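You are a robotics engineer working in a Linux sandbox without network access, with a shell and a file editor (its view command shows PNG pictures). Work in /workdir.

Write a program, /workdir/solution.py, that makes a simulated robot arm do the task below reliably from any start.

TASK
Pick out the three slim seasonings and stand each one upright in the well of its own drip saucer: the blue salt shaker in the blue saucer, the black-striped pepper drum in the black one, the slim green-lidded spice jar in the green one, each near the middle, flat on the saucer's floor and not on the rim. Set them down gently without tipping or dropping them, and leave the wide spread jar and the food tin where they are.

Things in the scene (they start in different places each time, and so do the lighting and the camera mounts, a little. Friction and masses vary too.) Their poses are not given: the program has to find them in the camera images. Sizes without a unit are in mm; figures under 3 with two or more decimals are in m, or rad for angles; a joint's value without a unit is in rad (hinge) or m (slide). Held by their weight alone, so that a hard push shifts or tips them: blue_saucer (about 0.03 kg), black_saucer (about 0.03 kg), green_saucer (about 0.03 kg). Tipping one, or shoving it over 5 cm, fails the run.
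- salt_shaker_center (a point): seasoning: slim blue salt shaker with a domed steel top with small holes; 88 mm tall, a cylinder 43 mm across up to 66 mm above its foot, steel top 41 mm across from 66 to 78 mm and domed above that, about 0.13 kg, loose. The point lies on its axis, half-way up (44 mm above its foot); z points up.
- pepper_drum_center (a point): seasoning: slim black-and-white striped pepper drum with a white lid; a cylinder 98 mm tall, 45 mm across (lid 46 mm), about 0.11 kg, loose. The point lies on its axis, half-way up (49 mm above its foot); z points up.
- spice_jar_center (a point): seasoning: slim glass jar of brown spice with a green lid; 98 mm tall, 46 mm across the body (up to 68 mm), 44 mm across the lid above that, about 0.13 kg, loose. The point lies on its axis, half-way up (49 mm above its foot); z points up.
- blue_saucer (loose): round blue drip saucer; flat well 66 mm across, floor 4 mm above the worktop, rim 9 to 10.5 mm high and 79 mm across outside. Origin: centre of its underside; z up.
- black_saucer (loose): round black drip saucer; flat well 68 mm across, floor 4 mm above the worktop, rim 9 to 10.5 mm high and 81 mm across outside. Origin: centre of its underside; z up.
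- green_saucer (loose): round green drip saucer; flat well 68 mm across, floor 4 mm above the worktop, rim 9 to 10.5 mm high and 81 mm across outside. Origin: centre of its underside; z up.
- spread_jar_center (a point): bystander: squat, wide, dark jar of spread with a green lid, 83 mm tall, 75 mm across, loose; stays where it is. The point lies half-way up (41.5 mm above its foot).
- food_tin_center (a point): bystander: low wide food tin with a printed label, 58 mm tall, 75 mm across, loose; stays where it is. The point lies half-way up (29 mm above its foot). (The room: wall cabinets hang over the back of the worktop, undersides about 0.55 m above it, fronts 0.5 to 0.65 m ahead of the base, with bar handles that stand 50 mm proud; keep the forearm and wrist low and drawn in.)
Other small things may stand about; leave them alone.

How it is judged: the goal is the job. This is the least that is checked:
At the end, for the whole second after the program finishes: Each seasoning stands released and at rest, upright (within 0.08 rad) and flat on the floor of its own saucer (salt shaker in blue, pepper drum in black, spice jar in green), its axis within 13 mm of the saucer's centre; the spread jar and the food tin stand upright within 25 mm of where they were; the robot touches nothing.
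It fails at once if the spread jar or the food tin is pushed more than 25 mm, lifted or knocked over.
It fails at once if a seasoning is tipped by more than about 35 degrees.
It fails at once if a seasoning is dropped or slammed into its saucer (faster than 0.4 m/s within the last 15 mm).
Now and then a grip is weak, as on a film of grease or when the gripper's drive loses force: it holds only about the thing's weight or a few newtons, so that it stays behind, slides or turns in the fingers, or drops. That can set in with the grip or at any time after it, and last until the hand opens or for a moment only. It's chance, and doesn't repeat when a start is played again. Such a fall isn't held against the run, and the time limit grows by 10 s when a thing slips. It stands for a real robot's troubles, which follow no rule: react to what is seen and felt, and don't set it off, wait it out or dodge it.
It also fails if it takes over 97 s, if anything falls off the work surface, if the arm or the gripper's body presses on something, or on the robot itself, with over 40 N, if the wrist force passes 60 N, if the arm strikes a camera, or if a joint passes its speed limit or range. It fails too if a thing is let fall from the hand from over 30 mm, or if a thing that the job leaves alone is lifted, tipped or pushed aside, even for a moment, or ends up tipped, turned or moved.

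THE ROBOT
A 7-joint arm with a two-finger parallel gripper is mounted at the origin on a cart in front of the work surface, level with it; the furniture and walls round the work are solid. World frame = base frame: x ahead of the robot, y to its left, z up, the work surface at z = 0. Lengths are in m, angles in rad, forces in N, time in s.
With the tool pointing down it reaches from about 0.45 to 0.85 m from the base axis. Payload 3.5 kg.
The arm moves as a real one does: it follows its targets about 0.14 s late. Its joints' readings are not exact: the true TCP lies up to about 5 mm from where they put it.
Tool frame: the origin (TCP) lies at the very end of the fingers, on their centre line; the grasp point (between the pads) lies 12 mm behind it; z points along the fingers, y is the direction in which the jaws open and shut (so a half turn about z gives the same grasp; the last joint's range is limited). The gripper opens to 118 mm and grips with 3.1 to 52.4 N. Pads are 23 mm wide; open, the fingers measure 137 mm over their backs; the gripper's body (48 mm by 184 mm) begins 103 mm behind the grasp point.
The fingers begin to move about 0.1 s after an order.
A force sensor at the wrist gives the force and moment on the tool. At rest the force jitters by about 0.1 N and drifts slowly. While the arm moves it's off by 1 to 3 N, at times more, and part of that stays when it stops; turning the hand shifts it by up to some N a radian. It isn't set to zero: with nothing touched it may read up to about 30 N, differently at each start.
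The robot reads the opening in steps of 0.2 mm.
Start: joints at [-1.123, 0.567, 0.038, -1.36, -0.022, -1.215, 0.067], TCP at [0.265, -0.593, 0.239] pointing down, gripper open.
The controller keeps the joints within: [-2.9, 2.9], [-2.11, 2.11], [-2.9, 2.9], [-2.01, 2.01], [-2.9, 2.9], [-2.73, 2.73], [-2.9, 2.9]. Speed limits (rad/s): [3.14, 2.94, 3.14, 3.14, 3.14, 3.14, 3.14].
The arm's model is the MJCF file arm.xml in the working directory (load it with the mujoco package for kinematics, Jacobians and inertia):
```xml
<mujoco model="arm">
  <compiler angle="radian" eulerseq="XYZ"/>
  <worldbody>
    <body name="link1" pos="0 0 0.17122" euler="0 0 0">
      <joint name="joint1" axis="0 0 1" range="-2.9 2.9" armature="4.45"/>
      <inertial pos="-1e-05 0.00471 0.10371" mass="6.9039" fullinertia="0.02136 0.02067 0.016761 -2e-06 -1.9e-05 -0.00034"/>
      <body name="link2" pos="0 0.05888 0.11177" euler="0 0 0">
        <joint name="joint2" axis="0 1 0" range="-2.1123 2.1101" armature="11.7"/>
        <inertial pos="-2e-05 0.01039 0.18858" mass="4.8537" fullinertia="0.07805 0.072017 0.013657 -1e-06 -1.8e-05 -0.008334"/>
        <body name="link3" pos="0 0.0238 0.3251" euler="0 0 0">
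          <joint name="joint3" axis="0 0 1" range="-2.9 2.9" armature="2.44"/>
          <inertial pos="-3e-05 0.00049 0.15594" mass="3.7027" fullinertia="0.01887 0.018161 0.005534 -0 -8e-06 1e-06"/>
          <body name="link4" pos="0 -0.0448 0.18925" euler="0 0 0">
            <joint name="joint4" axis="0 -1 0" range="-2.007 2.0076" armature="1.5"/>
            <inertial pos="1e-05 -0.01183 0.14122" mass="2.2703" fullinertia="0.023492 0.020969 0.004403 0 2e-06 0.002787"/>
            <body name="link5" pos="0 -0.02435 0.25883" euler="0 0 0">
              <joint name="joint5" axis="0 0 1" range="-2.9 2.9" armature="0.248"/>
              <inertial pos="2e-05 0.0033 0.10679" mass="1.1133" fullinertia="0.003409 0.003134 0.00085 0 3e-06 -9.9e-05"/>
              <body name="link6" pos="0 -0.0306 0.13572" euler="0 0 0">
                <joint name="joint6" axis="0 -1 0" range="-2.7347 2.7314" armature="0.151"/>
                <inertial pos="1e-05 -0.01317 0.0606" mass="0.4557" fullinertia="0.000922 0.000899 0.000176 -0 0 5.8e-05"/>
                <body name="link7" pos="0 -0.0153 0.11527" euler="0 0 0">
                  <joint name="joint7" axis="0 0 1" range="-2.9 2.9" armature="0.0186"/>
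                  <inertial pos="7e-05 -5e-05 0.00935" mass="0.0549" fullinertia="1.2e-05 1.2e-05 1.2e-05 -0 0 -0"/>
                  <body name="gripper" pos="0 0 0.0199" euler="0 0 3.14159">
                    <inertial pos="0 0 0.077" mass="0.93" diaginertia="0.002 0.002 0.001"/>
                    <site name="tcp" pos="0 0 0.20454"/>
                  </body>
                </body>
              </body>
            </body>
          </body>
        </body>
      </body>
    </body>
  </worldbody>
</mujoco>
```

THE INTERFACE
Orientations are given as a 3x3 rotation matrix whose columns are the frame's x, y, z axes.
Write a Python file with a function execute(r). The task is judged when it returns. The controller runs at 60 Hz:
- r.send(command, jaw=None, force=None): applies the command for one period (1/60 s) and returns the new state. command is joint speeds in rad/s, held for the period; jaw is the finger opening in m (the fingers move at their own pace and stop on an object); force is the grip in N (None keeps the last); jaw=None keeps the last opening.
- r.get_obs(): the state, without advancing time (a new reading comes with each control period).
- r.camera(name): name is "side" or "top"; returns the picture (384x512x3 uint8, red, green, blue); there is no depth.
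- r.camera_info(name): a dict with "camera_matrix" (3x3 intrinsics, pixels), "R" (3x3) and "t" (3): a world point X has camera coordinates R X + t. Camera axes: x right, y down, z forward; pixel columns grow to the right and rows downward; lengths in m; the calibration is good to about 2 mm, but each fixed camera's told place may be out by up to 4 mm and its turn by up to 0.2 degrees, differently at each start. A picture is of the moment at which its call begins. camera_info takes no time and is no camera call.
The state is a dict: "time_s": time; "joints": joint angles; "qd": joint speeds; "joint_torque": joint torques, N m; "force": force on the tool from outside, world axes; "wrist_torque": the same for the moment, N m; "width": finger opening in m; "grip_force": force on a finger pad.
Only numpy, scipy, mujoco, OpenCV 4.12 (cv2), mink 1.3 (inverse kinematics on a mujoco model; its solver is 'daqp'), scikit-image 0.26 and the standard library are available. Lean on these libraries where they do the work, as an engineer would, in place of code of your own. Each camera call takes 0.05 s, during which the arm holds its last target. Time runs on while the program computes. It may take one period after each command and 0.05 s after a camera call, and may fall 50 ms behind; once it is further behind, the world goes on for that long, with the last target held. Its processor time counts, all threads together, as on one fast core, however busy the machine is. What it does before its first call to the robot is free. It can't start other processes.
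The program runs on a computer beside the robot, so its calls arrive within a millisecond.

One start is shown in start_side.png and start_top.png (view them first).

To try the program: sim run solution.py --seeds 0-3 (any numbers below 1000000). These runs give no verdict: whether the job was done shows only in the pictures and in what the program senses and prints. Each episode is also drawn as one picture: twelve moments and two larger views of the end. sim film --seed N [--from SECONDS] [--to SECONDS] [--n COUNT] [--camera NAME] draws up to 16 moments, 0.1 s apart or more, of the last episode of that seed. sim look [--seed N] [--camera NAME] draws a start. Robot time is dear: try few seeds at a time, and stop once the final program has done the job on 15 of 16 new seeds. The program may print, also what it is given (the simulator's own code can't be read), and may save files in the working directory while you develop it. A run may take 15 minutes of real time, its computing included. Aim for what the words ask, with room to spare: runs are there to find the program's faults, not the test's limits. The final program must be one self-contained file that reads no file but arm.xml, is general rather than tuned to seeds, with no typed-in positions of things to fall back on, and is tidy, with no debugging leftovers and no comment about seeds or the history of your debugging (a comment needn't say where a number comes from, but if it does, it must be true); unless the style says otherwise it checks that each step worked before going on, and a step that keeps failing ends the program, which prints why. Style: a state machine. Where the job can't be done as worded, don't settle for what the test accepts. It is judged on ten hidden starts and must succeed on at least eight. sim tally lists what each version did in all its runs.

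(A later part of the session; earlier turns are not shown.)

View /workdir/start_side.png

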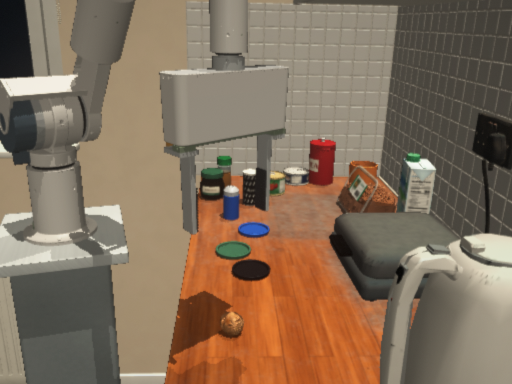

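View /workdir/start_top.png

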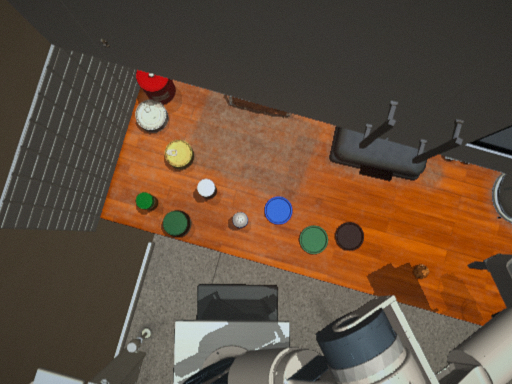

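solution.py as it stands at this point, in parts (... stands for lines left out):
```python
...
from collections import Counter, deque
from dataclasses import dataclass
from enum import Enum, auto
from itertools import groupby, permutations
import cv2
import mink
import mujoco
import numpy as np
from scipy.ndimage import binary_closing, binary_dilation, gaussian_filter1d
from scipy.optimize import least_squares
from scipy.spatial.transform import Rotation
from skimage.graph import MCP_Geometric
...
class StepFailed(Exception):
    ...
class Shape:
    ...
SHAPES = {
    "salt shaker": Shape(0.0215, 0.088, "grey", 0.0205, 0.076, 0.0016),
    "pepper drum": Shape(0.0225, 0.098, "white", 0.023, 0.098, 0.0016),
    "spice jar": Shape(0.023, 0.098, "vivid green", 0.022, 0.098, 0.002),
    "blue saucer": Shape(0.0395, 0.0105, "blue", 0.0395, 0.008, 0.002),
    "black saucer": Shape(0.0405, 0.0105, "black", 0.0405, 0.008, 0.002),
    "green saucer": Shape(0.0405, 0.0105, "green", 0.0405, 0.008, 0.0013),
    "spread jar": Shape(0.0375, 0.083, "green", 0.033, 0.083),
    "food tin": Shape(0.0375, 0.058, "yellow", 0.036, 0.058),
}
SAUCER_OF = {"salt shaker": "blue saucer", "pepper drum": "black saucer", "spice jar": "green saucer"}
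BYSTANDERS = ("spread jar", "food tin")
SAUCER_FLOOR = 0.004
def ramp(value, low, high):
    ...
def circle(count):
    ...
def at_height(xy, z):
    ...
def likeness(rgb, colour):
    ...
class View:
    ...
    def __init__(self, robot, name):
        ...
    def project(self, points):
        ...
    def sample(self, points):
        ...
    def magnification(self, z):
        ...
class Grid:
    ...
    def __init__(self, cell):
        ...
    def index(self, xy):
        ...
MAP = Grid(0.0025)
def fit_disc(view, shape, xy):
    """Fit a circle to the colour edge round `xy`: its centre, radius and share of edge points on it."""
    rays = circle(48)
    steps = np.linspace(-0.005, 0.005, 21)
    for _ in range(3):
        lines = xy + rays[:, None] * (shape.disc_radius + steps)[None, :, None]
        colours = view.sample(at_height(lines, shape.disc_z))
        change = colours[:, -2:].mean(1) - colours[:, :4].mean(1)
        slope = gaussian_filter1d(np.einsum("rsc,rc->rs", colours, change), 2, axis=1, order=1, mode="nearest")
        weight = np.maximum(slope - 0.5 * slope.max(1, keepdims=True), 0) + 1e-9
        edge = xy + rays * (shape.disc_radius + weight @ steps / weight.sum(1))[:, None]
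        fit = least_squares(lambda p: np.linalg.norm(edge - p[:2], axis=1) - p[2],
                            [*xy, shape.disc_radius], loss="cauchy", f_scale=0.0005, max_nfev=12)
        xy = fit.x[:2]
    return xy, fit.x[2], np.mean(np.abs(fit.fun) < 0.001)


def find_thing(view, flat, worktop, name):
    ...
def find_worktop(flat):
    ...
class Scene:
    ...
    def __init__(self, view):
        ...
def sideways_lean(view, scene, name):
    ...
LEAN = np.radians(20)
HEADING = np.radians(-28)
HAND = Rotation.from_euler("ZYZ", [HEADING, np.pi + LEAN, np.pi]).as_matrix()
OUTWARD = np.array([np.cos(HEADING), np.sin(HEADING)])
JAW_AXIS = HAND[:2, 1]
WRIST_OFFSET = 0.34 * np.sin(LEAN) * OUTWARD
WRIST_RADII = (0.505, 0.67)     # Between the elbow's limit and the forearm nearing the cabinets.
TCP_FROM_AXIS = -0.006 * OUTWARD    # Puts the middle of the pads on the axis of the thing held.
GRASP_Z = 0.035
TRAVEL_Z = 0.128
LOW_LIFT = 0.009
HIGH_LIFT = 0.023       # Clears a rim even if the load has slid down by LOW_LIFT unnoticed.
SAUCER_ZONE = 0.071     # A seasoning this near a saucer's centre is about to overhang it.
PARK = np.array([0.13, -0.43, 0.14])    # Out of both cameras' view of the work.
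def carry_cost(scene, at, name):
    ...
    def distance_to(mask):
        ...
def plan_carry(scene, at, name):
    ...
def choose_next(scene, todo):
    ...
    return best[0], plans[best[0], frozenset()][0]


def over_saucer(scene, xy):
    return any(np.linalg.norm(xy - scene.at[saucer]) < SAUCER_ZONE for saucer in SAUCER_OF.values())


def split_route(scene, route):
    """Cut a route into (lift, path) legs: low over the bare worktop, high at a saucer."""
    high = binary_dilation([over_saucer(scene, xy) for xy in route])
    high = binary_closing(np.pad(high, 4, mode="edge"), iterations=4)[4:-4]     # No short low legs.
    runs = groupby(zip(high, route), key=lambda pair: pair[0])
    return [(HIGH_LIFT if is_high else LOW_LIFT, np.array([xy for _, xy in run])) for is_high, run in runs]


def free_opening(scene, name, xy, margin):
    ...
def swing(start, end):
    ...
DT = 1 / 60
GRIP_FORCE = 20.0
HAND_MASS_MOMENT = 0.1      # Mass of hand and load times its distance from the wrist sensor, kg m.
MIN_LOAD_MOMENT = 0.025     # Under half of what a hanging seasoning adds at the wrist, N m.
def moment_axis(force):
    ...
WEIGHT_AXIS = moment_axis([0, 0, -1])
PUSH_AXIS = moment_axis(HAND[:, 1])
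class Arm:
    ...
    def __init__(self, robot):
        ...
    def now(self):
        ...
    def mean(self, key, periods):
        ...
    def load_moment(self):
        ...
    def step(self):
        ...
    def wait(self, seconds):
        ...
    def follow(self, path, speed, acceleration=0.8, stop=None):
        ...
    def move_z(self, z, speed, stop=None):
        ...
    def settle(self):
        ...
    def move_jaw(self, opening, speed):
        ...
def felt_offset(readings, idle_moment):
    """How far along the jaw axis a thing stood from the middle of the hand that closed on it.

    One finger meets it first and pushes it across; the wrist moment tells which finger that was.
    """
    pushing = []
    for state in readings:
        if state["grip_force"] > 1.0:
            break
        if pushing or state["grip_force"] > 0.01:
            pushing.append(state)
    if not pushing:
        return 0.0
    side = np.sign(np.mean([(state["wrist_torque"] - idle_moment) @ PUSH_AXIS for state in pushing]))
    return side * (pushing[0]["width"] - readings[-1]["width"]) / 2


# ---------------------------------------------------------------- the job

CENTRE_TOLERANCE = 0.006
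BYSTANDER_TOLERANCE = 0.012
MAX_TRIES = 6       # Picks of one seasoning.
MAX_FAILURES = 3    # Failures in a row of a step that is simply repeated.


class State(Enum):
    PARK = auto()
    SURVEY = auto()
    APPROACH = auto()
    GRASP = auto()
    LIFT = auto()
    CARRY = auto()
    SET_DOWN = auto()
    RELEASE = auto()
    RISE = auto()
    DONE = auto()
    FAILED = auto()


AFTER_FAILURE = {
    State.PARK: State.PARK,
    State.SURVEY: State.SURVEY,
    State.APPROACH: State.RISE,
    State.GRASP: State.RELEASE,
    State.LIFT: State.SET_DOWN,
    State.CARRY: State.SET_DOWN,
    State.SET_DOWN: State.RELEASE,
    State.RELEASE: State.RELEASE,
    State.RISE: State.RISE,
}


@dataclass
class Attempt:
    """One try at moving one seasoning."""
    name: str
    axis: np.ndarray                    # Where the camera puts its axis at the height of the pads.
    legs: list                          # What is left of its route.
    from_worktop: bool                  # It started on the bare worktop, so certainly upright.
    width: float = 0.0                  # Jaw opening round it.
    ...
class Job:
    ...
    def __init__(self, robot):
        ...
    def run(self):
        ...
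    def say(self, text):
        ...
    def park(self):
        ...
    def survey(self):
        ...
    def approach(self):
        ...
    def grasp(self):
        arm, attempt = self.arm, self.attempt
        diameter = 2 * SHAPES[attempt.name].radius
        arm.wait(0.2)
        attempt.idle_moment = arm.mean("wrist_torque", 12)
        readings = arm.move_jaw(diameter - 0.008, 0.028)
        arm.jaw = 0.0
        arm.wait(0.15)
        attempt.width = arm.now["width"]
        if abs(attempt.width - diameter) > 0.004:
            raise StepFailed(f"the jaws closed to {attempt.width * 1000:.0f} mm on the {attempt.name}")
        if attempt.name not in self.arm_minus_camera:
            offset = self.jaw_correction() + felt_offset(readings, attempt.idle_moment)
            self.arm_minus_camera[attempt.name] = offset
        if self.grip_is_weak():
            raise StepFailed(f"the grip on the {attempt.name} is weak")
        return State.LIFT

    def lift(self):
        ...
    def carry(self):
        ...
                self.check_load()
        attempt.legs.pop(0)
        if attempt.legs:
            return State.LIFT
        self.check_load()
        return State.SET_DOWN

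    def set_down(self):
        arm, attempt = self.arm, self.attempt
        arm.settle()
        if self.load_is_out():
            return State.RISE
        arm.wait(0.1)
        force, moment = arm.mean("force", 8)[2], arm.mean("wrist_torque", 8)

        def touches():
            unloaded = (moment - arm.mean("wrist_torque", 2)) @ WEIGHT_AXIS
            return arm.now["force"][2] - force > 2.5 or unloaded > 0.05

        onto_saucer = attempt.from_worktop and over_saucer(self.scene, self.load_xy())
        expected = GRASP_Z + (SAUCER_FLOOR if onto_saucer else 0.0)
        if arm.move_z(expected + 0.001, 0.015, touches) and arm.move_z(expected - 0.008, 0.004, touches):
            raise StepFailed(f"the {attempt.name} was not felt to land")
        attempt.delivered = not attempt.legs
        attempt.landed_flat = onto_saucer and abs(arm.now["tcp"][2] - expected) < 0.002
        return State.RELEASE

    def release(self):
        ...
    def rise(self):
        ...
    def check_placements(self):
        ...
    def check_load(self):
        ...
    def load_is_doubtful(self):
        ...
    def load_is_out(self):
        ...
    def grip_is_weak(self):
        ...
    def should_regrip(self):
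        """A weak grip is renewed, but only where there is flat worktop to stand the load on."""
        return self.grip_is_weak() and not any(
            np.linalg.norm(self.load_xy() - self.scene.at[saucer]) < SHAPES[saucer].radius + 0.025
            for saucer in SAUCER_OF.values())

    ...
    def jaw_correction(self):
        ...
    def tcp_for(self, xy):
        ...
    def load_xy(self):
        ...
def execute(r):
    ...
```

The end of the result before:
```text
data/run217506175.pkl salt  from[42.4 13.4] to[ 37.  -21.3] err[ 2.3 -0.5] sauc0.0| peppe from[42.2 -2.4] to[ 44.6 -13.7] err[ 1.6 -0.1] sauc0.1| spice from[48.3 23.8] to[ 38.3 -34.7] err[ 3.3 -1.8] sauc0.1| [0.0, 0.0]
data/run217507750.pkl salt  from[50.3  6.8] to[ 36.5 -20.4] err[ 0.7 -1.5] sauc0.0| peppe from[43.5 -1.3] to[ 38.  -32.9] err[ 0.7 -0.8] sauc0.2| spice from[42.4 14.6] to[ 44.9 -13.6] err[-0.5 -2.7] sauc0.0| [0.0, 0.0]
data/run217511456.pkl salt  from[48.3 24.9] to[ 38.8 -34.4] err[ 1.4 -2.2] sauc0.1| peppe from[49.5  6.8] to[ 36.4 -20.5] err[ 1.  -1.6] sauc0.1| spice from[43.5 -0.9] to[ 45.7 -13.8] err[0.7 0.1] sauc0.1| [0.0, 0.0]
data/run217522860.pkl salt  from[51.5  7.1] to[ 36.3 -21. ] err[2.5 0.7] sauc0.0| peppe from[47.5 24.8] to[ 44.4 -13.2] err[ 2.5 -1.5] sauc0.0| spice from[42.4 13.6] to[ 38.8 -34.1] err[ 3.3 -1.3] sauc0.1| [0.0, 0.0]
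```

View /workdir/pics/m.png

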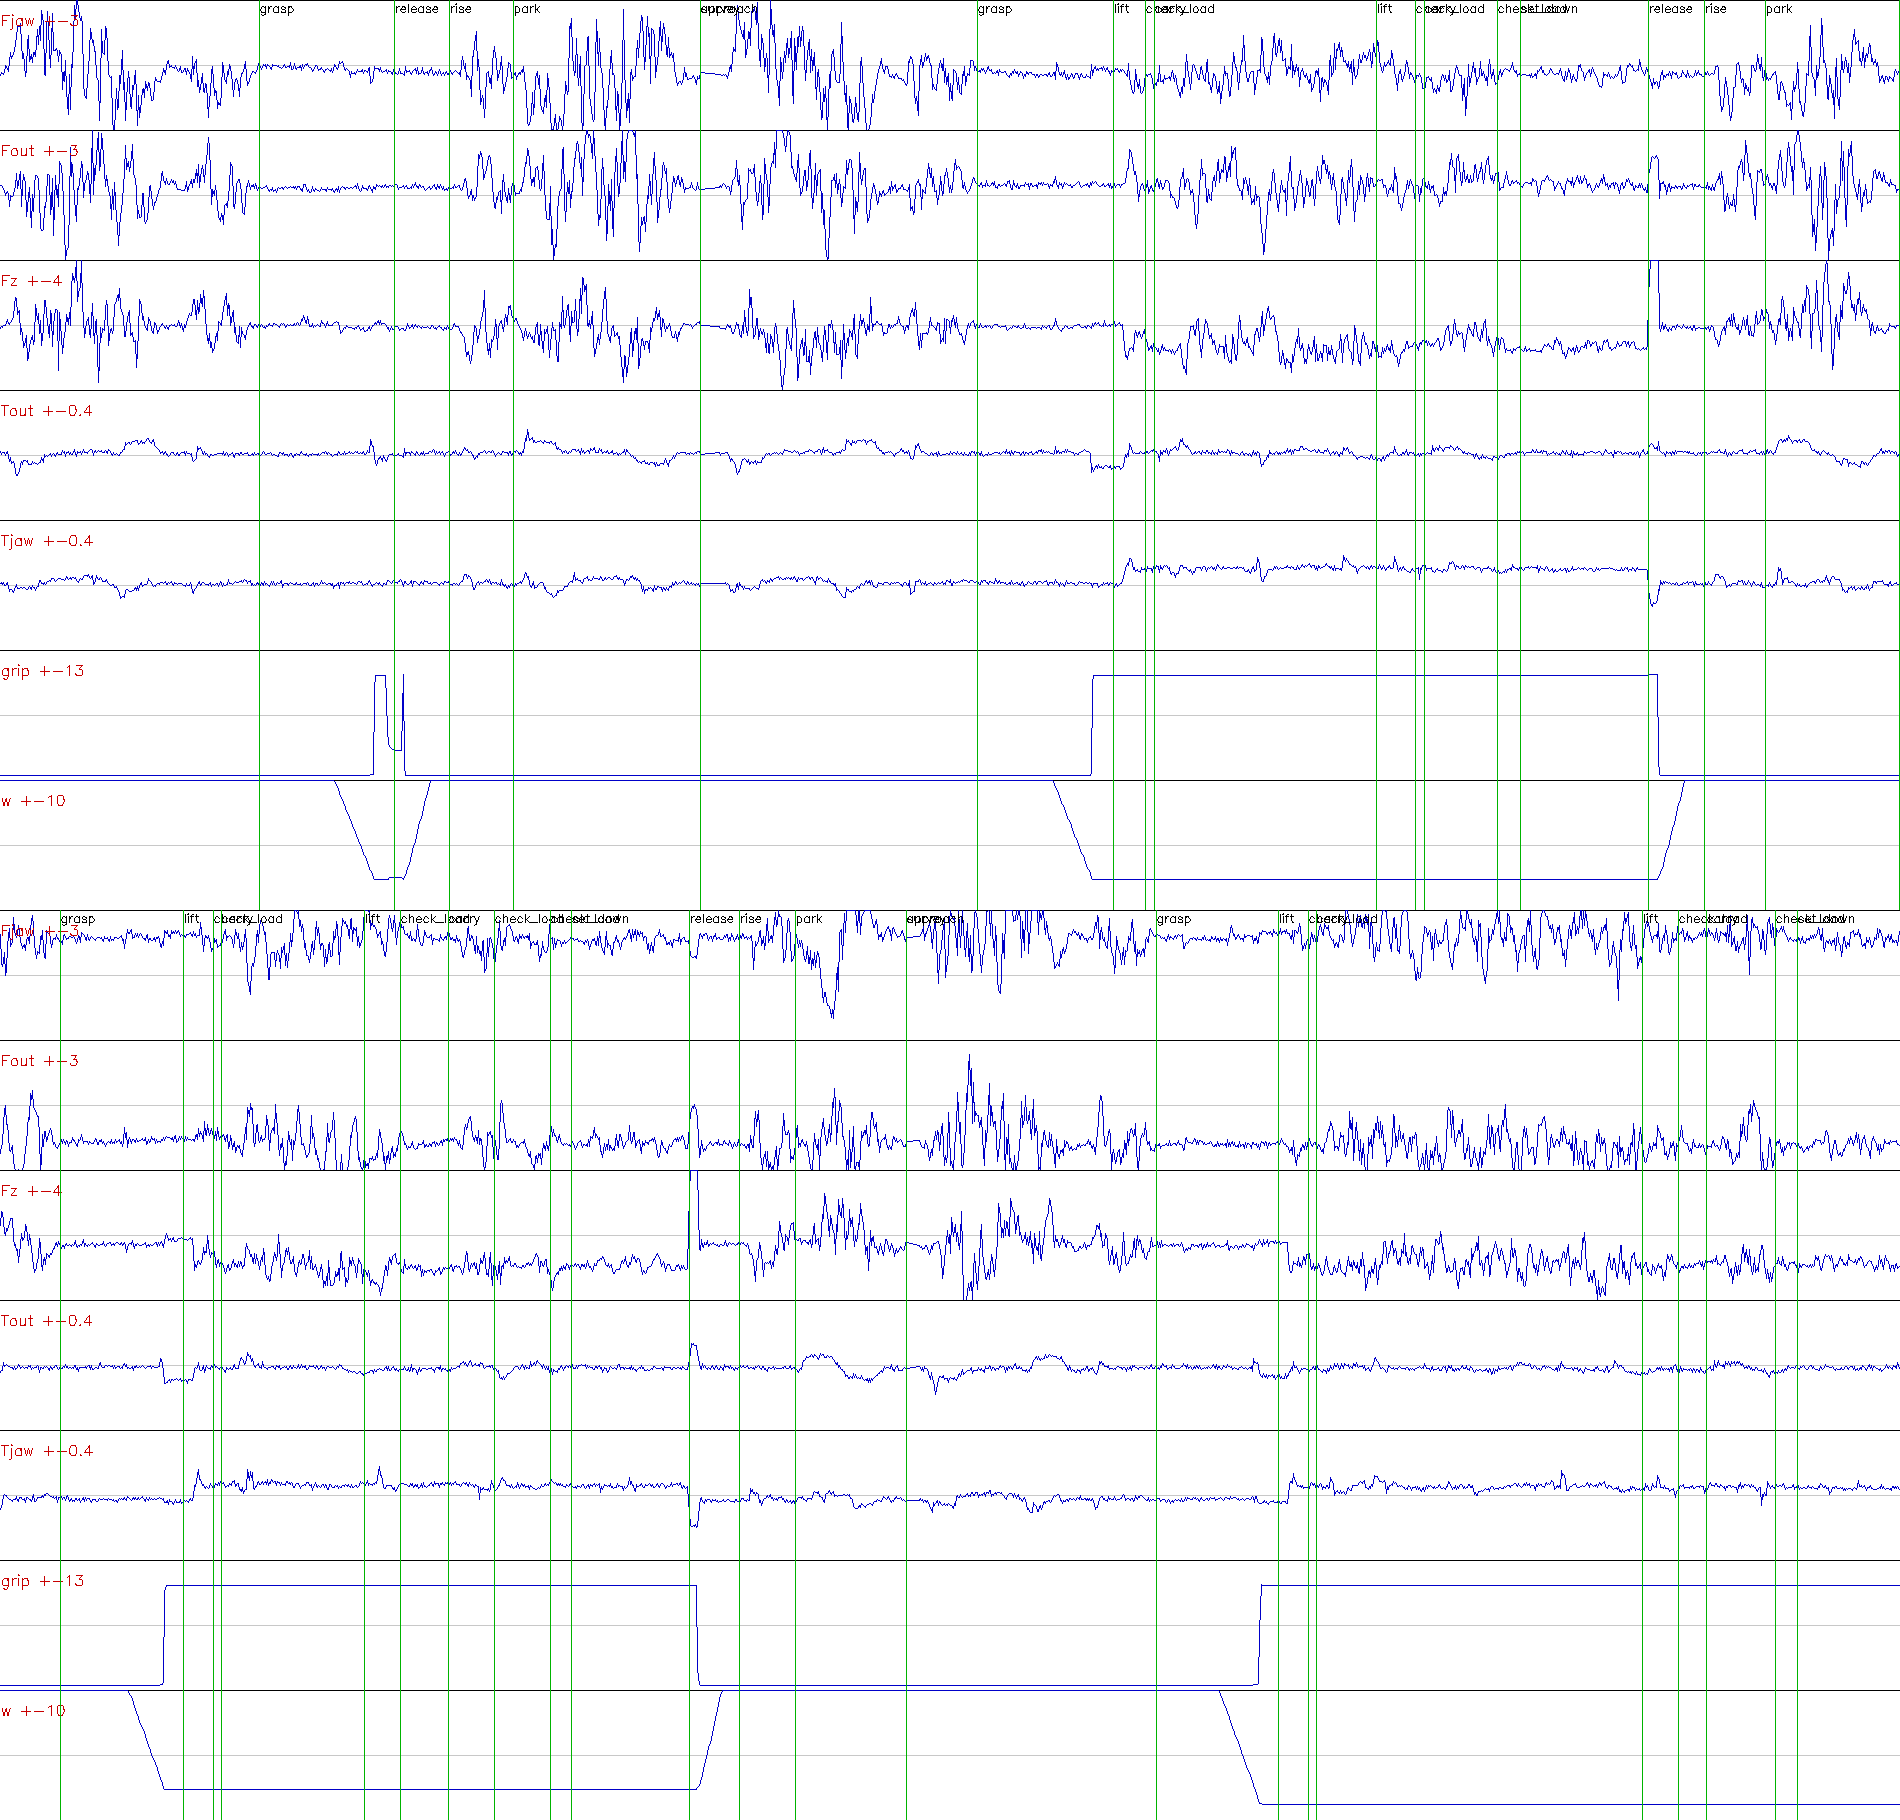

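```bash
cd /workdir; cat > inj.py <<'E'

_send=_Log.send
def _s(s,c,jaw=None,force=None):
    if getattr(s,'slip',None):
        if jaw==0.0:
            o=_send(s,c,jaw=s.slip+0.0012,force=force); return dict(o,width=s.slip,grip_force=20.0)
        s.slip=None
    return _send(s,c,jaw,force)
_Log.send=_s
_doubt=Job.load_is_doubtful
def _d(self):
    a=self.attempt;k=len(self.placed);f=FAULTS.get(k)
    d=np.linalg.norm(self.load_xy()-self.scene.at[SAUCER_OF[a.name]])
    if f and d<f[1]:
        del FAULTS[k];print('   INJECT',f,a.name,'%.2f'%self.arm.now['time_s'],(self.load_xy()-self.scene.at[SAUCER_OF[a.name]])@np.c_[OUTWARD,JAW_AXIS])
        if f[0]=='drop': self.robot.slip=a.width
        else: raise StepFailed('injected')
    return _doubt(self)
Job.load_is_doubtful=_d
_cp=Job.check_placements
def _c(self):
    a=self.attempt;_cp(self)
    if a: print('   lid',np.round(1e3*(self.scene.at[a.name]-self.scene.at[SAUCER_OF[a.name]])@np.c_[OUTWARD,JAW_AXIS],1),'lean',self.lean[a.name].round(2))
Job.check_placements=_c
E
(cat solution.py log.py inj.py; echo "FAULTS={0:('stop',0.018),2:('drop',0.2)}") > devA.py
(cat solution.py log.py inj.py; echo "FAULTS={0:('stop',0.04),1:('stop',0.026)}") > devB.py
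sim run devA.py --seeds 1-2 | grep -v ' W ' | cut -c1-200;  sim run devB.py --seeds 0-1 | grep -v ' W ' | cut -c1-200
```

```text
seed 1: ran (72.58 s, 1.62 s of it while the program computed)
  peaks (forces smoothed over 0.04 s; joint_speed as a share of its limit): {'wrist_N': 14.28, 'joint_speed': 0.31}
  printed:
       felt salt shaker 4.1 legs [(0.009, 61), (0.023, 14)]
       INJECT ('stop', 0.018) salt shaker 12.12 [-0.00182651 -0.01706263]
     12.1 s  CARRY failed: injected
       contact z 9.4 False
       lid [ 0.6 -5.8] lean [0. 0.]
       felt salt shaker 4.1 legs [(0.023, 2)]
       contact z 0.3 False
     29.1 s  the salt shaker is 1.7 mm from the middle of its saucer
       lid [ 0.3 -1.7] lean [0. 0.]
       felt spice jar 3.4 legs [(0.009, 61), (0.023, 16)]
       contact z 4.2 True
     45.3 s  the spice jar is 3.3 mm from the middle of its saucer
       lid [3.3 0.2] lean [0. 0.]
       felt pepper drum 3.0 legs [(0.009, 38), (0.023, 14)]
       INJECT ('drop', 0.2) pepper drum 51.80 [-0.12050734 -0.15885816]
     52.4 s  CARRY failed: the pepper drum has slipped down
       contact z 8.8 False
     56.8 s  SURVEY failed: cannot see standing upright: spice jar
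       lid [-106.9 -132.5] lean [0. 0.]
       felt pepper drum 3.0 legs [(0.009, 19), (0.023, 15)]
       contact z 4.4 True
     71.2 s  the pepper drum is 2.5 mm from the middle of its saucer
       lid [ 1.3 -2.2] lean [0. 0.]
     71.2 s  all three seasonings stand in their saucers
    data/run217686493.pkl
seed 2: ran (85.49 s, 1.41 s of it while the program computed)
  peaks (forces smoothed over 0.04 s; joint_speed as a share of its limit): {'wrist_N': 10.28, 'joint_speed': 0.31}
  printed:
       felt salt shaker 5.0 legs [(0.009, 28), (0.023, 13)]
       INJECT ('stop', 0.018) salt shaker 10.61 [ 0.00513563 -0.0156508 ]
     10.6 s  CARRY failed: injected
       contact z 9.1 False
       lid [ 3.7 -6.3] lean [0. 0.]
       felt salt shaker 5.0 legs [(0.023, 2)]
       contact z 0.1 False
     28.2 s  the salt shaker is 5.0 mm from the middle of its saucer
       lid [ 3.8 -3.2] lean [0. 0.]
       felt pepper drum 3.4 legs [(0.009, 81), (0.023, 16)]
       contact z 4.5 True
     46.0 s  the pepper drum is 1.8 mm from the middle of its saucer
       lid [ 1.6 -0.8] lean [0. 0.]
     51.4 s  GRASP failed: the grip on the spice jar is weak
       lid [-175.7 -553. ] lean [0. 0.]
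       felt spice jar 3.6 legs [(0.009, 106), (0.023, 13)]
       INJECT ('drop', 0.2) spice jar 65.53 [ 0.05216568 -0.19280187]
     66.1 s  CARRY failed: the spice jar has slipped down
       contact z 9.5 False
       lid [  49.3 -174.4] lean [0. 0.]
       felt spice jar 3.6 legs [(0.009, 18), (0.023, 13)]
       contact z 4.3 True
     84.1 s  the spice jar is 3.0 mm from the middle of its saucer
       lid [ 2.4 -1.7] lean [0. 0.]
     84.1 s  all three seasonings stand in their saucers
    data/run217709785.pkl
seed 1 drawn, picture: /workdir/pics/film_27_1.png
seed 2 drawn, picture: /workdir/pics/film_27_2.png
2 run
seed 0: ran (17.57 s, 0.79 s of it while the program computed)
  peaks (forces smoothed over 0.04 s; joint_speed as a share of its limit): {'wrist_N': 18.94, 'joint_speed': 0.31}
  printed:
       felt spice jar 2.8 legs [(0.009, 30), (0.023, 14)]
       INJECT ('stop', 0.04) spice jar 10.51 [ 0.01862773 -0.03429119]
     10.5 s  CARRY failed: injected
       contact z 9.2 False
     15.9 s  SURVEY failed: cannot see standing upright: spice jar
     16.1 s  SURVEY failed: cannot see standing upright: spice jar
     16.3 s  SURVEY failed: cannot see standing upright: spice jar
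     16.3 s  giving up
    data/run217752058.pkl
seed 1: stopped at 19.71 s: the force at the wrist passed 60 N (19.71 s, 0.7 s of it while the program computed)
  peaks (forces smoothed over 0.04 s; joint_speed as a share of its limit): {'wrist_N': 60.77, 'joint_speed': 0.31}
  printed:
       felt salt shaker 4.1 legs [(0.009, 61), (0.023, 14)]
       INJECT ('stop', 0.04) salt shaker 11.92 [ 0.00040764 -0.03976627]
     11.9 s  CARRY failed: injected
       contact z 9.4 False
       lid [  -0.7 -147.8] lean [0. 0.]
     19.7 s  APPROACH failed: the fingers met something above the salt shaker
    data/run217755774.pkl
seed 0 drawn, picture: /workdir/pics/film_29_0.png
seed 1 drawn, picture: /workdir/pics/film_29_1.png
2 run
```

```bash
cd /workdir; cat > t7.py <<'E'
import pickle,sys
import solution as S_
from solution import *
class Fake:
    def __init__(s,d): s.d=d
    def camera(s,n): return s.d[n]
    def camera_info(s,n): return s.d[n+'_i']
f0=S_.fit_disc
def fd(v,sh,xy):
    r=f0(v,sh,xy);print('  %s:%.1f/%.2f'%(sh.disc_colour,r[1]*1e3,r[2]),end='');return r
S_.fit_disc=fd
rows=[]
for f,k in zip(sys.argv[1::2],sys.argv[2::2]):
    d=pickle.load(open(f,'rb'));tops=[(i,im) for n,i,im in d['I'] if n=='top'];i,im=tops[int(k)]
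    try: Scene(View(Fake({'top':im,'top_i':d['info']['top']}),'top'))
    except StepFailed as e: print(e)
    print()
    sd=[x for n,j,x in d['I'] if n=='side' and j==i];sd=sd[0] if sd else im*0
    rows.append(np.hstack([cv2.resize(x,None,fx=5,fy=5,interpolation=cv2.INTER_CUBIC) for x in (im[170:270,200:400],sd[180:280,170:320])]))
cv2.imwrite('pics/m.png',np.vstack(rows)[...,::-1])
E
python t7.py data/run217686493.pkl 1 data/run217686493.pkl 4 data/run217752058.pkl 1 data/run217755774.pkl 1; sim film --seed 1 --from 11.8 --to 15.4 --n 12 --camera side
```

View /workdir/pics/m.png

```text
  grey:20.2/0.92  white:23.4/1.00  vivid green:22.0/0.92  blue:39.8/0.98  black:40.3/0.98  green:40.5/1.00
  grey:20.6/0.75  white:23.4/1.00  vivid green:24.2/0.69  blue:39.8/1.00  black:40.3/0.98  green:40.5/0.94cannot see standing upright: spice jar

  grey:20.4/1.00  white:23.5/1.00  vivid green:22.3/0.48  vivid green:23.5/0.40  blue:39.6/1.00  black:40.3/1.00  green:40.3/1.00cannot see standing upright: spice jar

  grey:23.5/1.00  grey:20.8/0.56  white:23.4/1.00  vivid green:22.0/0.96  blue:39.7/1.00  black:40.3/0.98  green:40.5/1.00
picture: /workdir/pics/part_0_1.png
```

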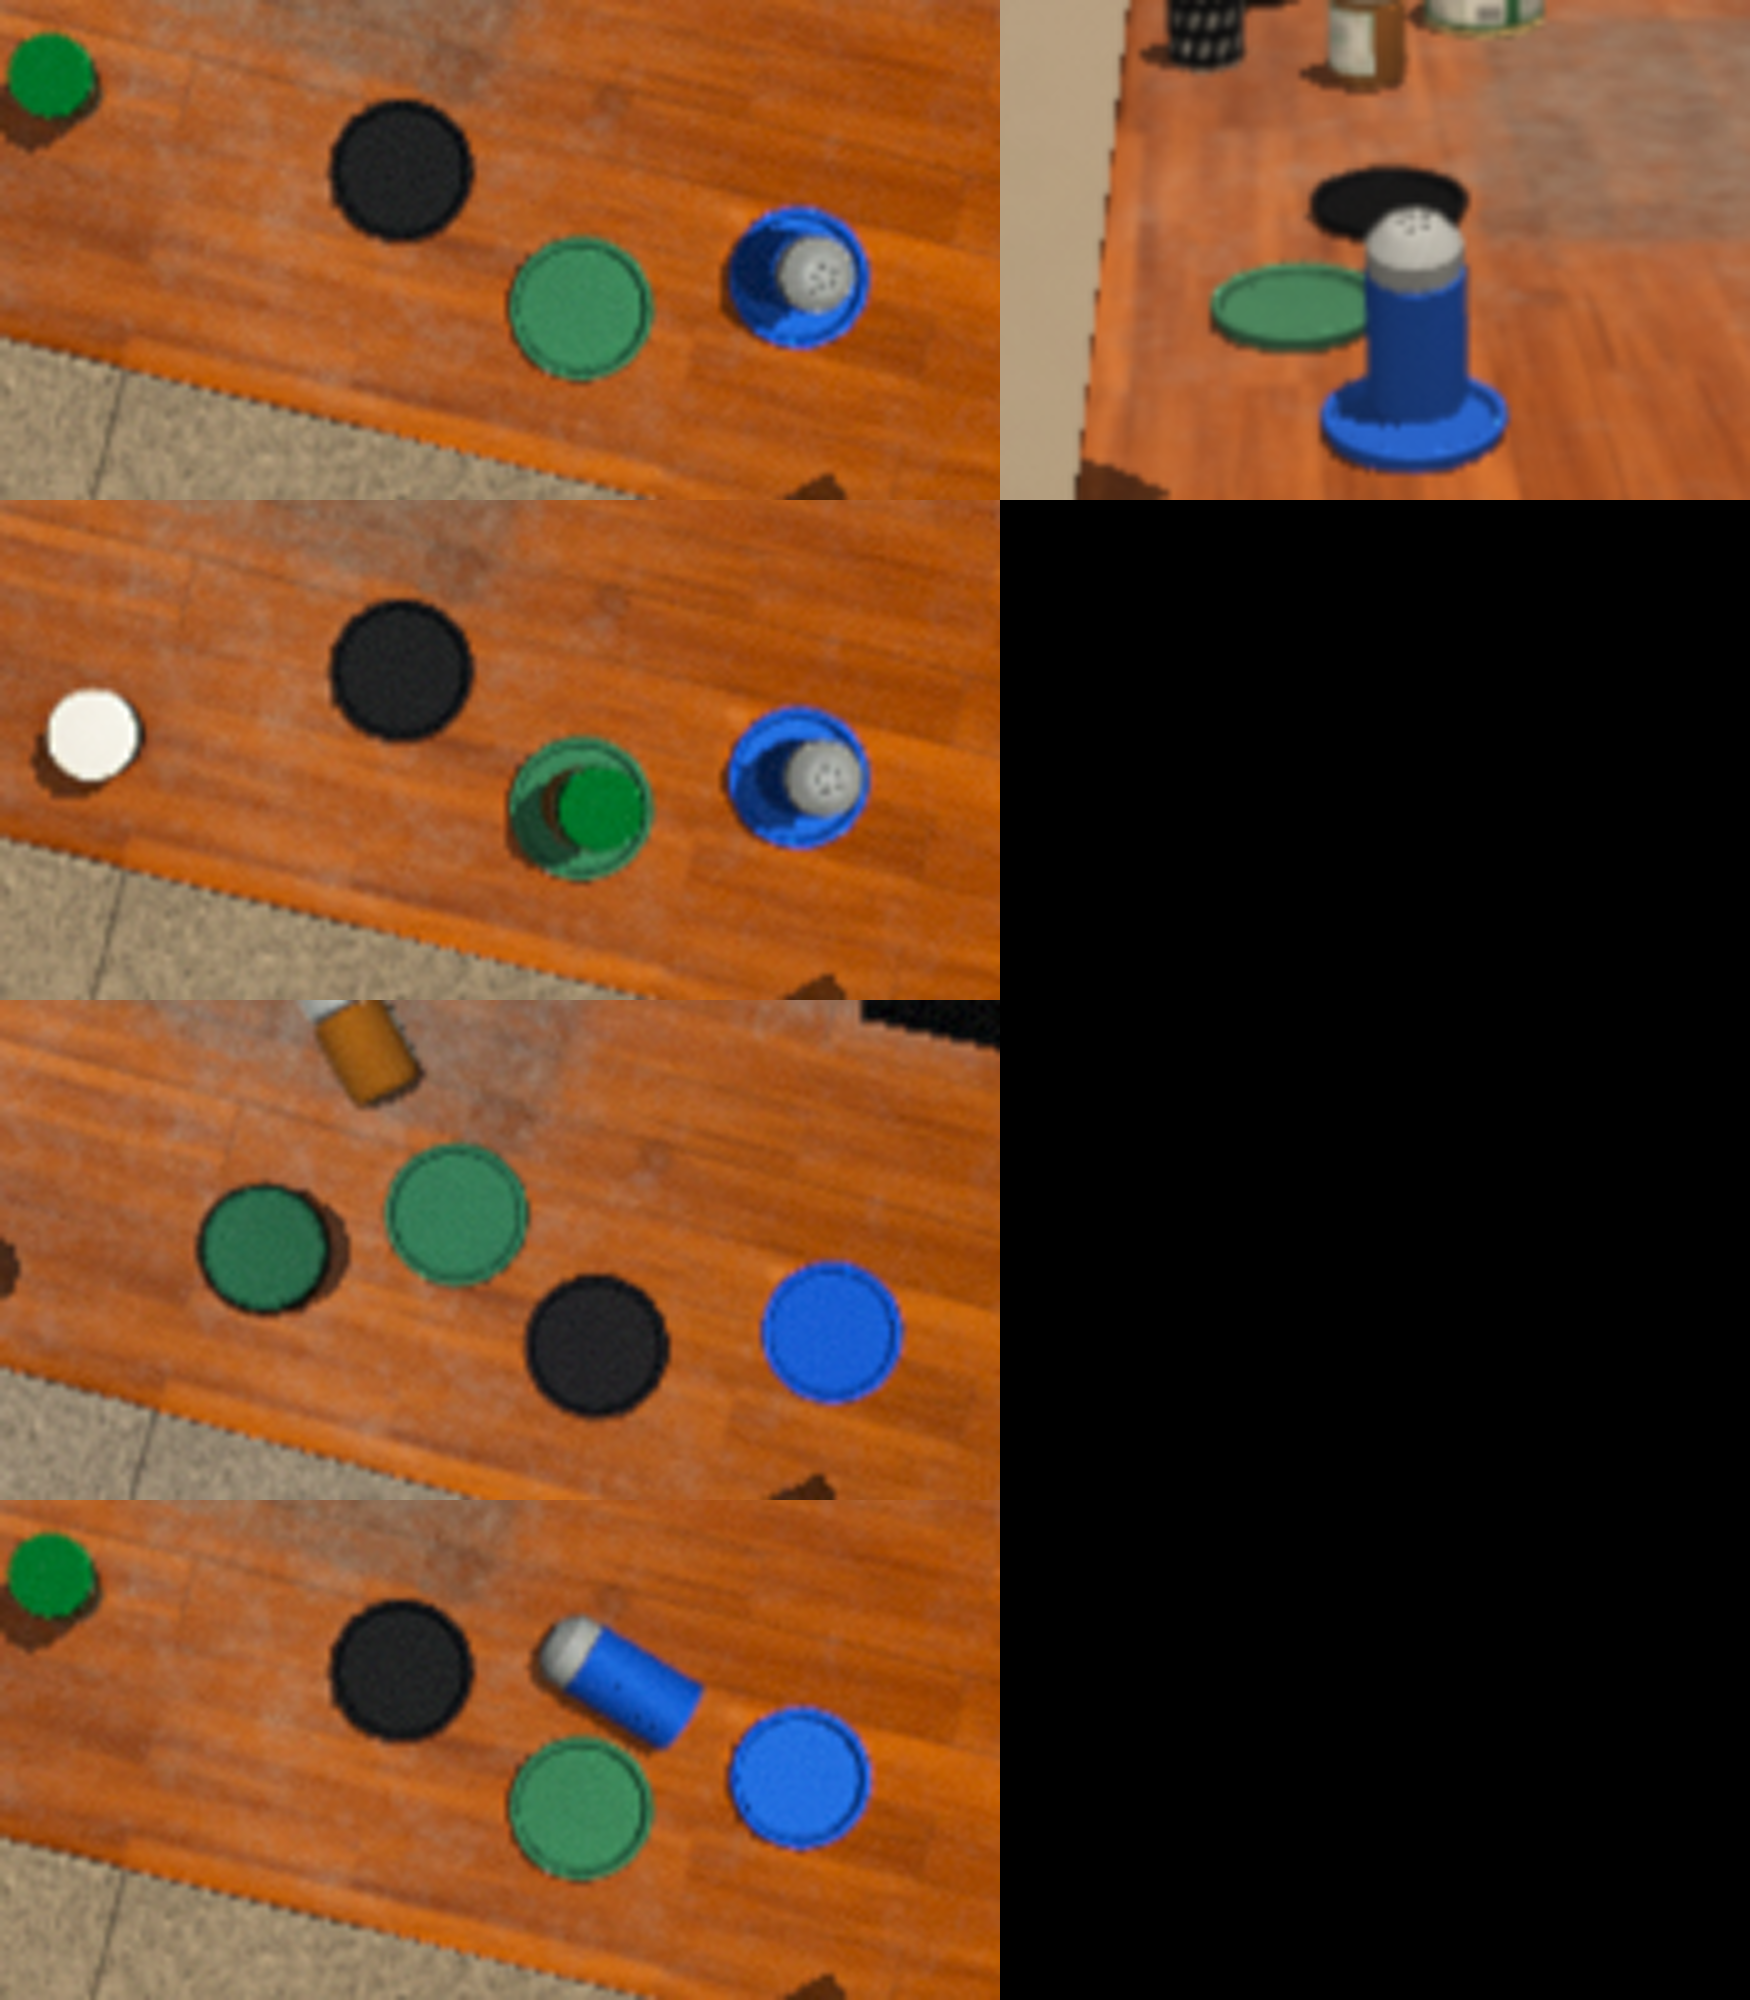

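```bash
cd /workdir; python - <<'E'
s=open('solution.py').read()
def rep(a,b):
    global s
    assert s.count(a)==1,a
    s=s.replace(a,b)
rep('''        change = colours[:, -2:]''','''        if shape.disc_colour == "vivid green":      # This mix is blind to the green saucer's own edges.
            colours = colours[..., 1:2] - 2 * colours[..., :1]
        change = colours[:, -2:]''')
rep('''def split_route(''','''def rim_under(scene, xy):
    """The saucer that a seasoning at `xy` overlaps, if any."""
    return next((saucer for saucer in SAUCER_OF.values()
                 if np.linalg.norm(xy - scene.at[saucer]) < SHAPES[saucer].radius + 0.025), None)


def split_route(''')
rep('''        return self.grip_is_weak() and not any(
            np.linalg.norm(self.load_xy() - self.scene.at[saucer]) < SHAPES[saucer].radius + 0.025
            for saucer in SAUCER_OF.values())
''','''        return self.grip_is_weak() and not rim_under(self.scene, self.load_xy())
''')
rep("    SET_DOWN = auto()\n","    CLEAR_RIM = auto()\n    SET_DOWN = auto()\n")
rep("    State.CARRY: State.SET_DOWN,\n","    State.CARRY: State.CLEAR_RIM,\n    State.CLEAR_RIM: State.SET_DOWN,\n")
rep("    width: float = 0.0 ","    regrips: int = 0\n    width: float = 0.0 ")
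rep('''        if self.grip_is_weak():
            raise StepFailed(f"the grip on the {attempt.name} is weak")
        return State.LIFT
''','''        if not self.grip_is_weak():
            return State.LIFT
        if attempt.regrips == MAX_REGRIPS:
            raise StepFailed(f"the grip on the {attempt.name} stays weak")
        self.say(f"the grip on the {attempt.name} is weak, gripping again")
        attempt.regrips += 1
        arm.move_jaw(diameter + 0.012, 0.045)
        arm.wait(0.2)
        return State.GRASP
''')
rep("MAX_FAILURES = 3 ","MAX_REGRIPS = 2     # Within one pick.\nMAX_FAILURES = 3 ")
rep('''    def set_down(self):''','''    def clear_rim(self):
        """A load that has slipped onto a rim would topple if let go: slide it into the well, or back out."""
        attempt, here = self.attempt, self.load_xy()
        saucer = rim_under(self.scene, here)
        if not saucer or not attempt.legs or self.load_is_out():
            return State.SET_DOWN
        if np.linalg.norm(here - self.scene.at[saucer]) < SHAPES[saucer].radius:
            way = [self.scene.at[saucer]]
            if saucer == SAUCER_OF[attempt.name]:
                attempt.legs = []
        else:
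            leg = attempt.legs[0][1]
            way = []
            for xy in leg[np.argmin(np.linalg.norm(leg - here, axis=1))::-1]:
                way.append(xy)
                if not over_saucer(self.scene, xy):
                    break
        self.arm.follow(at_height(self.tcp_for(np.array(way)), self.arm.target[2]), 0.03, 0.2)
        return State.SET_DOWN

    def set_down(self):''')
open('solution.py','w').write(s)
E
cat > t8.py <<'E'
import pickle,sys,glob,collections
import solution as S_
from solution import *
class Fake:
    def __init__(s,d): s.d=d
    def camera(s,n): return s.d[n]
    def camera_info(s,n): return s.d[n+'_i']
f0=S_.fit_disc;L=collections.defaultdict(list)
def fd(v,sh,xy):
    r=f0(v,sh,xy);L[sh.disc_colour].append((r[1]*1e3,r[2]));return r
S_.fit_disc=fd
acc=np.zeros(MAP.shape)
for f in sorted(glob.glob('data/*.pkl')):
    d=pickle.load(open(f,'rb'))
    if 'top' in d: ims=[d['top']];info=d['top_i']
    else:
        ims=[im for n,i,im in d['I'] if n=='top' and d['S'][i]['grip_force']==0];info=d['info']['top']
    for k,im in enumerate(ims):
        try: acc+=Scene(View(Fake({'top':im,'top_i':info}),'top')).clutter
        except StepFailed as e: print(f,k,e)
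for k,v in L.items():
    v=np.array(v);print(k,len(v),np.sort(v[:,0])[[0,1,2,3,len(v)//2,-4,-3,-2,-1]].round(1),np.sort(v[:,1])[:8].round(2))
cv2.imwrite('pics/m.png',cv2.resize(np.clip(acc*60+80*(acc>0),0,255)[::-1,::-1],None,fx=2,fy=2))
E
python t8.py
```

View /workdir/pics/m.png

```text
data/run217752058.pkl 3 cannot see standing upright: spice jar
grey 67 [20.1 20.1 20.1 20.1 20.4 20.8 20.8 20.8 23.5] [0.56 0.73 0.73 0.75 0.75 0.75 0.75 0.83]
white 66 [23.3 23.3 23.3 23.4 23.5 23.8 23.8 23.8 23.8] [0.94 0.98 1.   1.   1.   1.   1.   1.  ]
vivid green 67 [21.8 21.8 21.8 21.8 22.2 23.  23.1 23.2 23.2] [0.42 0.5  0.52 0.52 0.58 0.65 0.69 0.73]
blue 66 [39.4 39.4 39.4 39.4 39.7 39.8 39.8 39.8 39.8] [0.88 0.96 0.96 0.96 0.96 0.96 0.98 0.98]
black 66 [40.1 40.1 40.1 40.2 40.3 40.8 40.8 40.8 40.8] [0.79 0.79 0.81 0.81 0.81 0.81 0.81 0.83]
green 66 [40.1 40.1 40.2 40.2 40.4 40.8 40.8 40.8 40.8] [0.83 0.83 0.85 0.88 0.9  0.9  0.9  0.92]
[ WARN:0@25.536] global loadsave.cpp:1063 imwrite_ Unsupported depth image for selected encoder is fallbacked to CV_8U.
```

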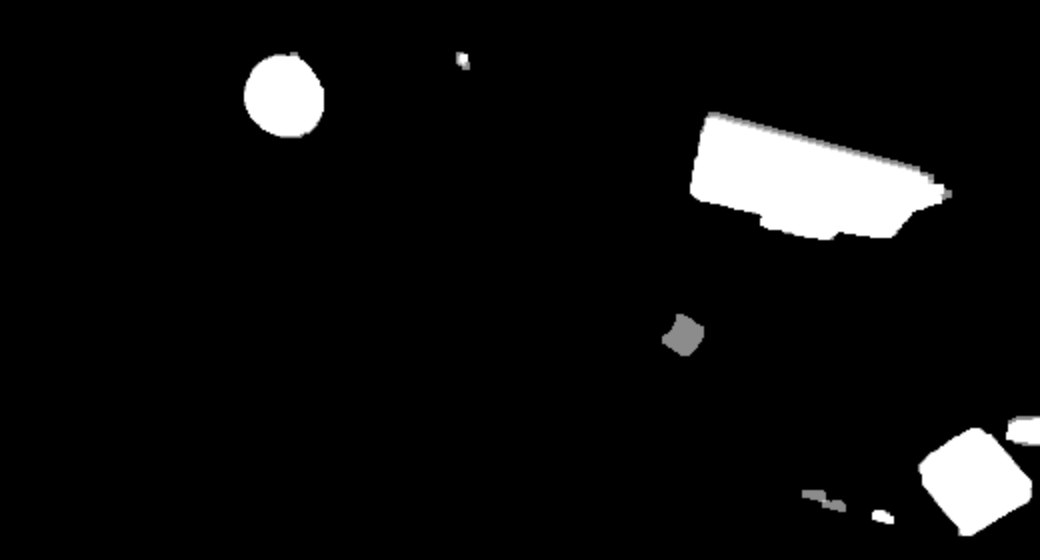

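```bash
cd /workdir; cat > t9.py <<'E'
import pickle,sys,glob,collections,dataclasses
import solution as S_
from solution import *
class Fake:
    def __init__(s,d): s.d=d
    def camera(s,n): return s.d[n]
    def camera_info(s,n): return s.d[n+'_i']
np.set_printoptions(precision=1,suppress=True,linewidth=220)
m=mujoco.MjModel.from_xml_path('arm.xml');c=mink.Configuration(m)
def tcp(s): c.update(s['joints']);return c.data.site_xpos[0][:2].copy()
R=collections.defaultdict(list)
for f in glob.glob('data/run2175*.pkl')+['data/run216969458.pkl','data/run216956259.pkl','data/run217017315.pkl']:
    d=pickle.load(open(f,'rb'));S=d['S'];tops=[im for n,i,im in d['I'] if n=='top']
    vs=[View(Fake({'top':im,'top_i':d['info']['top']}),'top') for im in (tops[0],tops[-1])];a,b=map(Scene,vs)
    G=np.array([s['grip_force'] for s in S]);on=np.where(np.diff((G>1)*1)>0)[0];off=np.where(np.diff((G>1)*1)<0)[0]
    for i,j in zip(on,off):
        p,q=tcp(S[i]),tcp(S[j])
        if np.linalg.norm(p-q)<.05: continue
        n=min(SAUCER_OF,key=lambda n:np.linalg.norm(a.at[n]-p));k=i-40+np.argmax(G[i-40:]>.01)
        felt=felt_offset(S[i-60:i+6],np.mean([s['wrist_torque'] for s in S[k-25:k-3]],0))
        e=(b.at[n]-a.at[n])-(q-p)+felt*JAW_AXIS
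        R[n].append([(q-p)[1]*1e3,*(e*1e3),*[fit_disc(v,SHAPES[n],s.at[n])[2]*100 for v,s in zip(vs,(a,b))]])
for n,v in R.items():
    v=np.array(v);print(n,'slope y',v[:,0]@v[:,2]/(v[:,0]@v[:,0])*1290,'mm of height');print(v.T)
E
python t9.py
```

```text
spice jar slope y -3.9538721066638822 mm of height
[[-131.1 -584.5 -475.6 -280.9 -205.7 -287.  -572. ]
 [   0.7    4.3    3.5    0.1    1.8    1.8    3.6]
 [   0.4    1.5    0.8    2.5    0.4    1.1    1.8]
 [ 100.    91.7   97.9   95.8   97.9   95.8   95.8]
 [  93.8   75.    75.   100.    97.9   97.9   66.7]]
pepper drum slope y -2.0838271678380273 mm of height
[[-272.3 -113.1 -379.7 -317.1 -436.7 -255.9 -360.8]
 [   1.2    1.     2.2    0.6    0.8    1.4    1.3]
 [   1.    -0.2   -0.2    0.9    0.6    1.     0.5]
 [ 100.   100.   100.   100.   100.   100.   100. ]
 [ 100.   100.   100.   100.   100.   100.   100. ]]
salt shaker slope y -1.2630121978687772 mm of height
[[-591.8 -347.  -282.1 -271.4 -492.  -336.  -199.9]
 [   2.2    1.9    1.5    1.     1.8    1.4    1. ]
 [   1.9   -0.4   -1.5    1.3   -0.2    0.7   -0.2]
 [  89.6   95.8   97.9  100.    95.8   97.9   95.8]
 [  75.    95.8  100.    97.9   85.4   95.8  100. ]]
```

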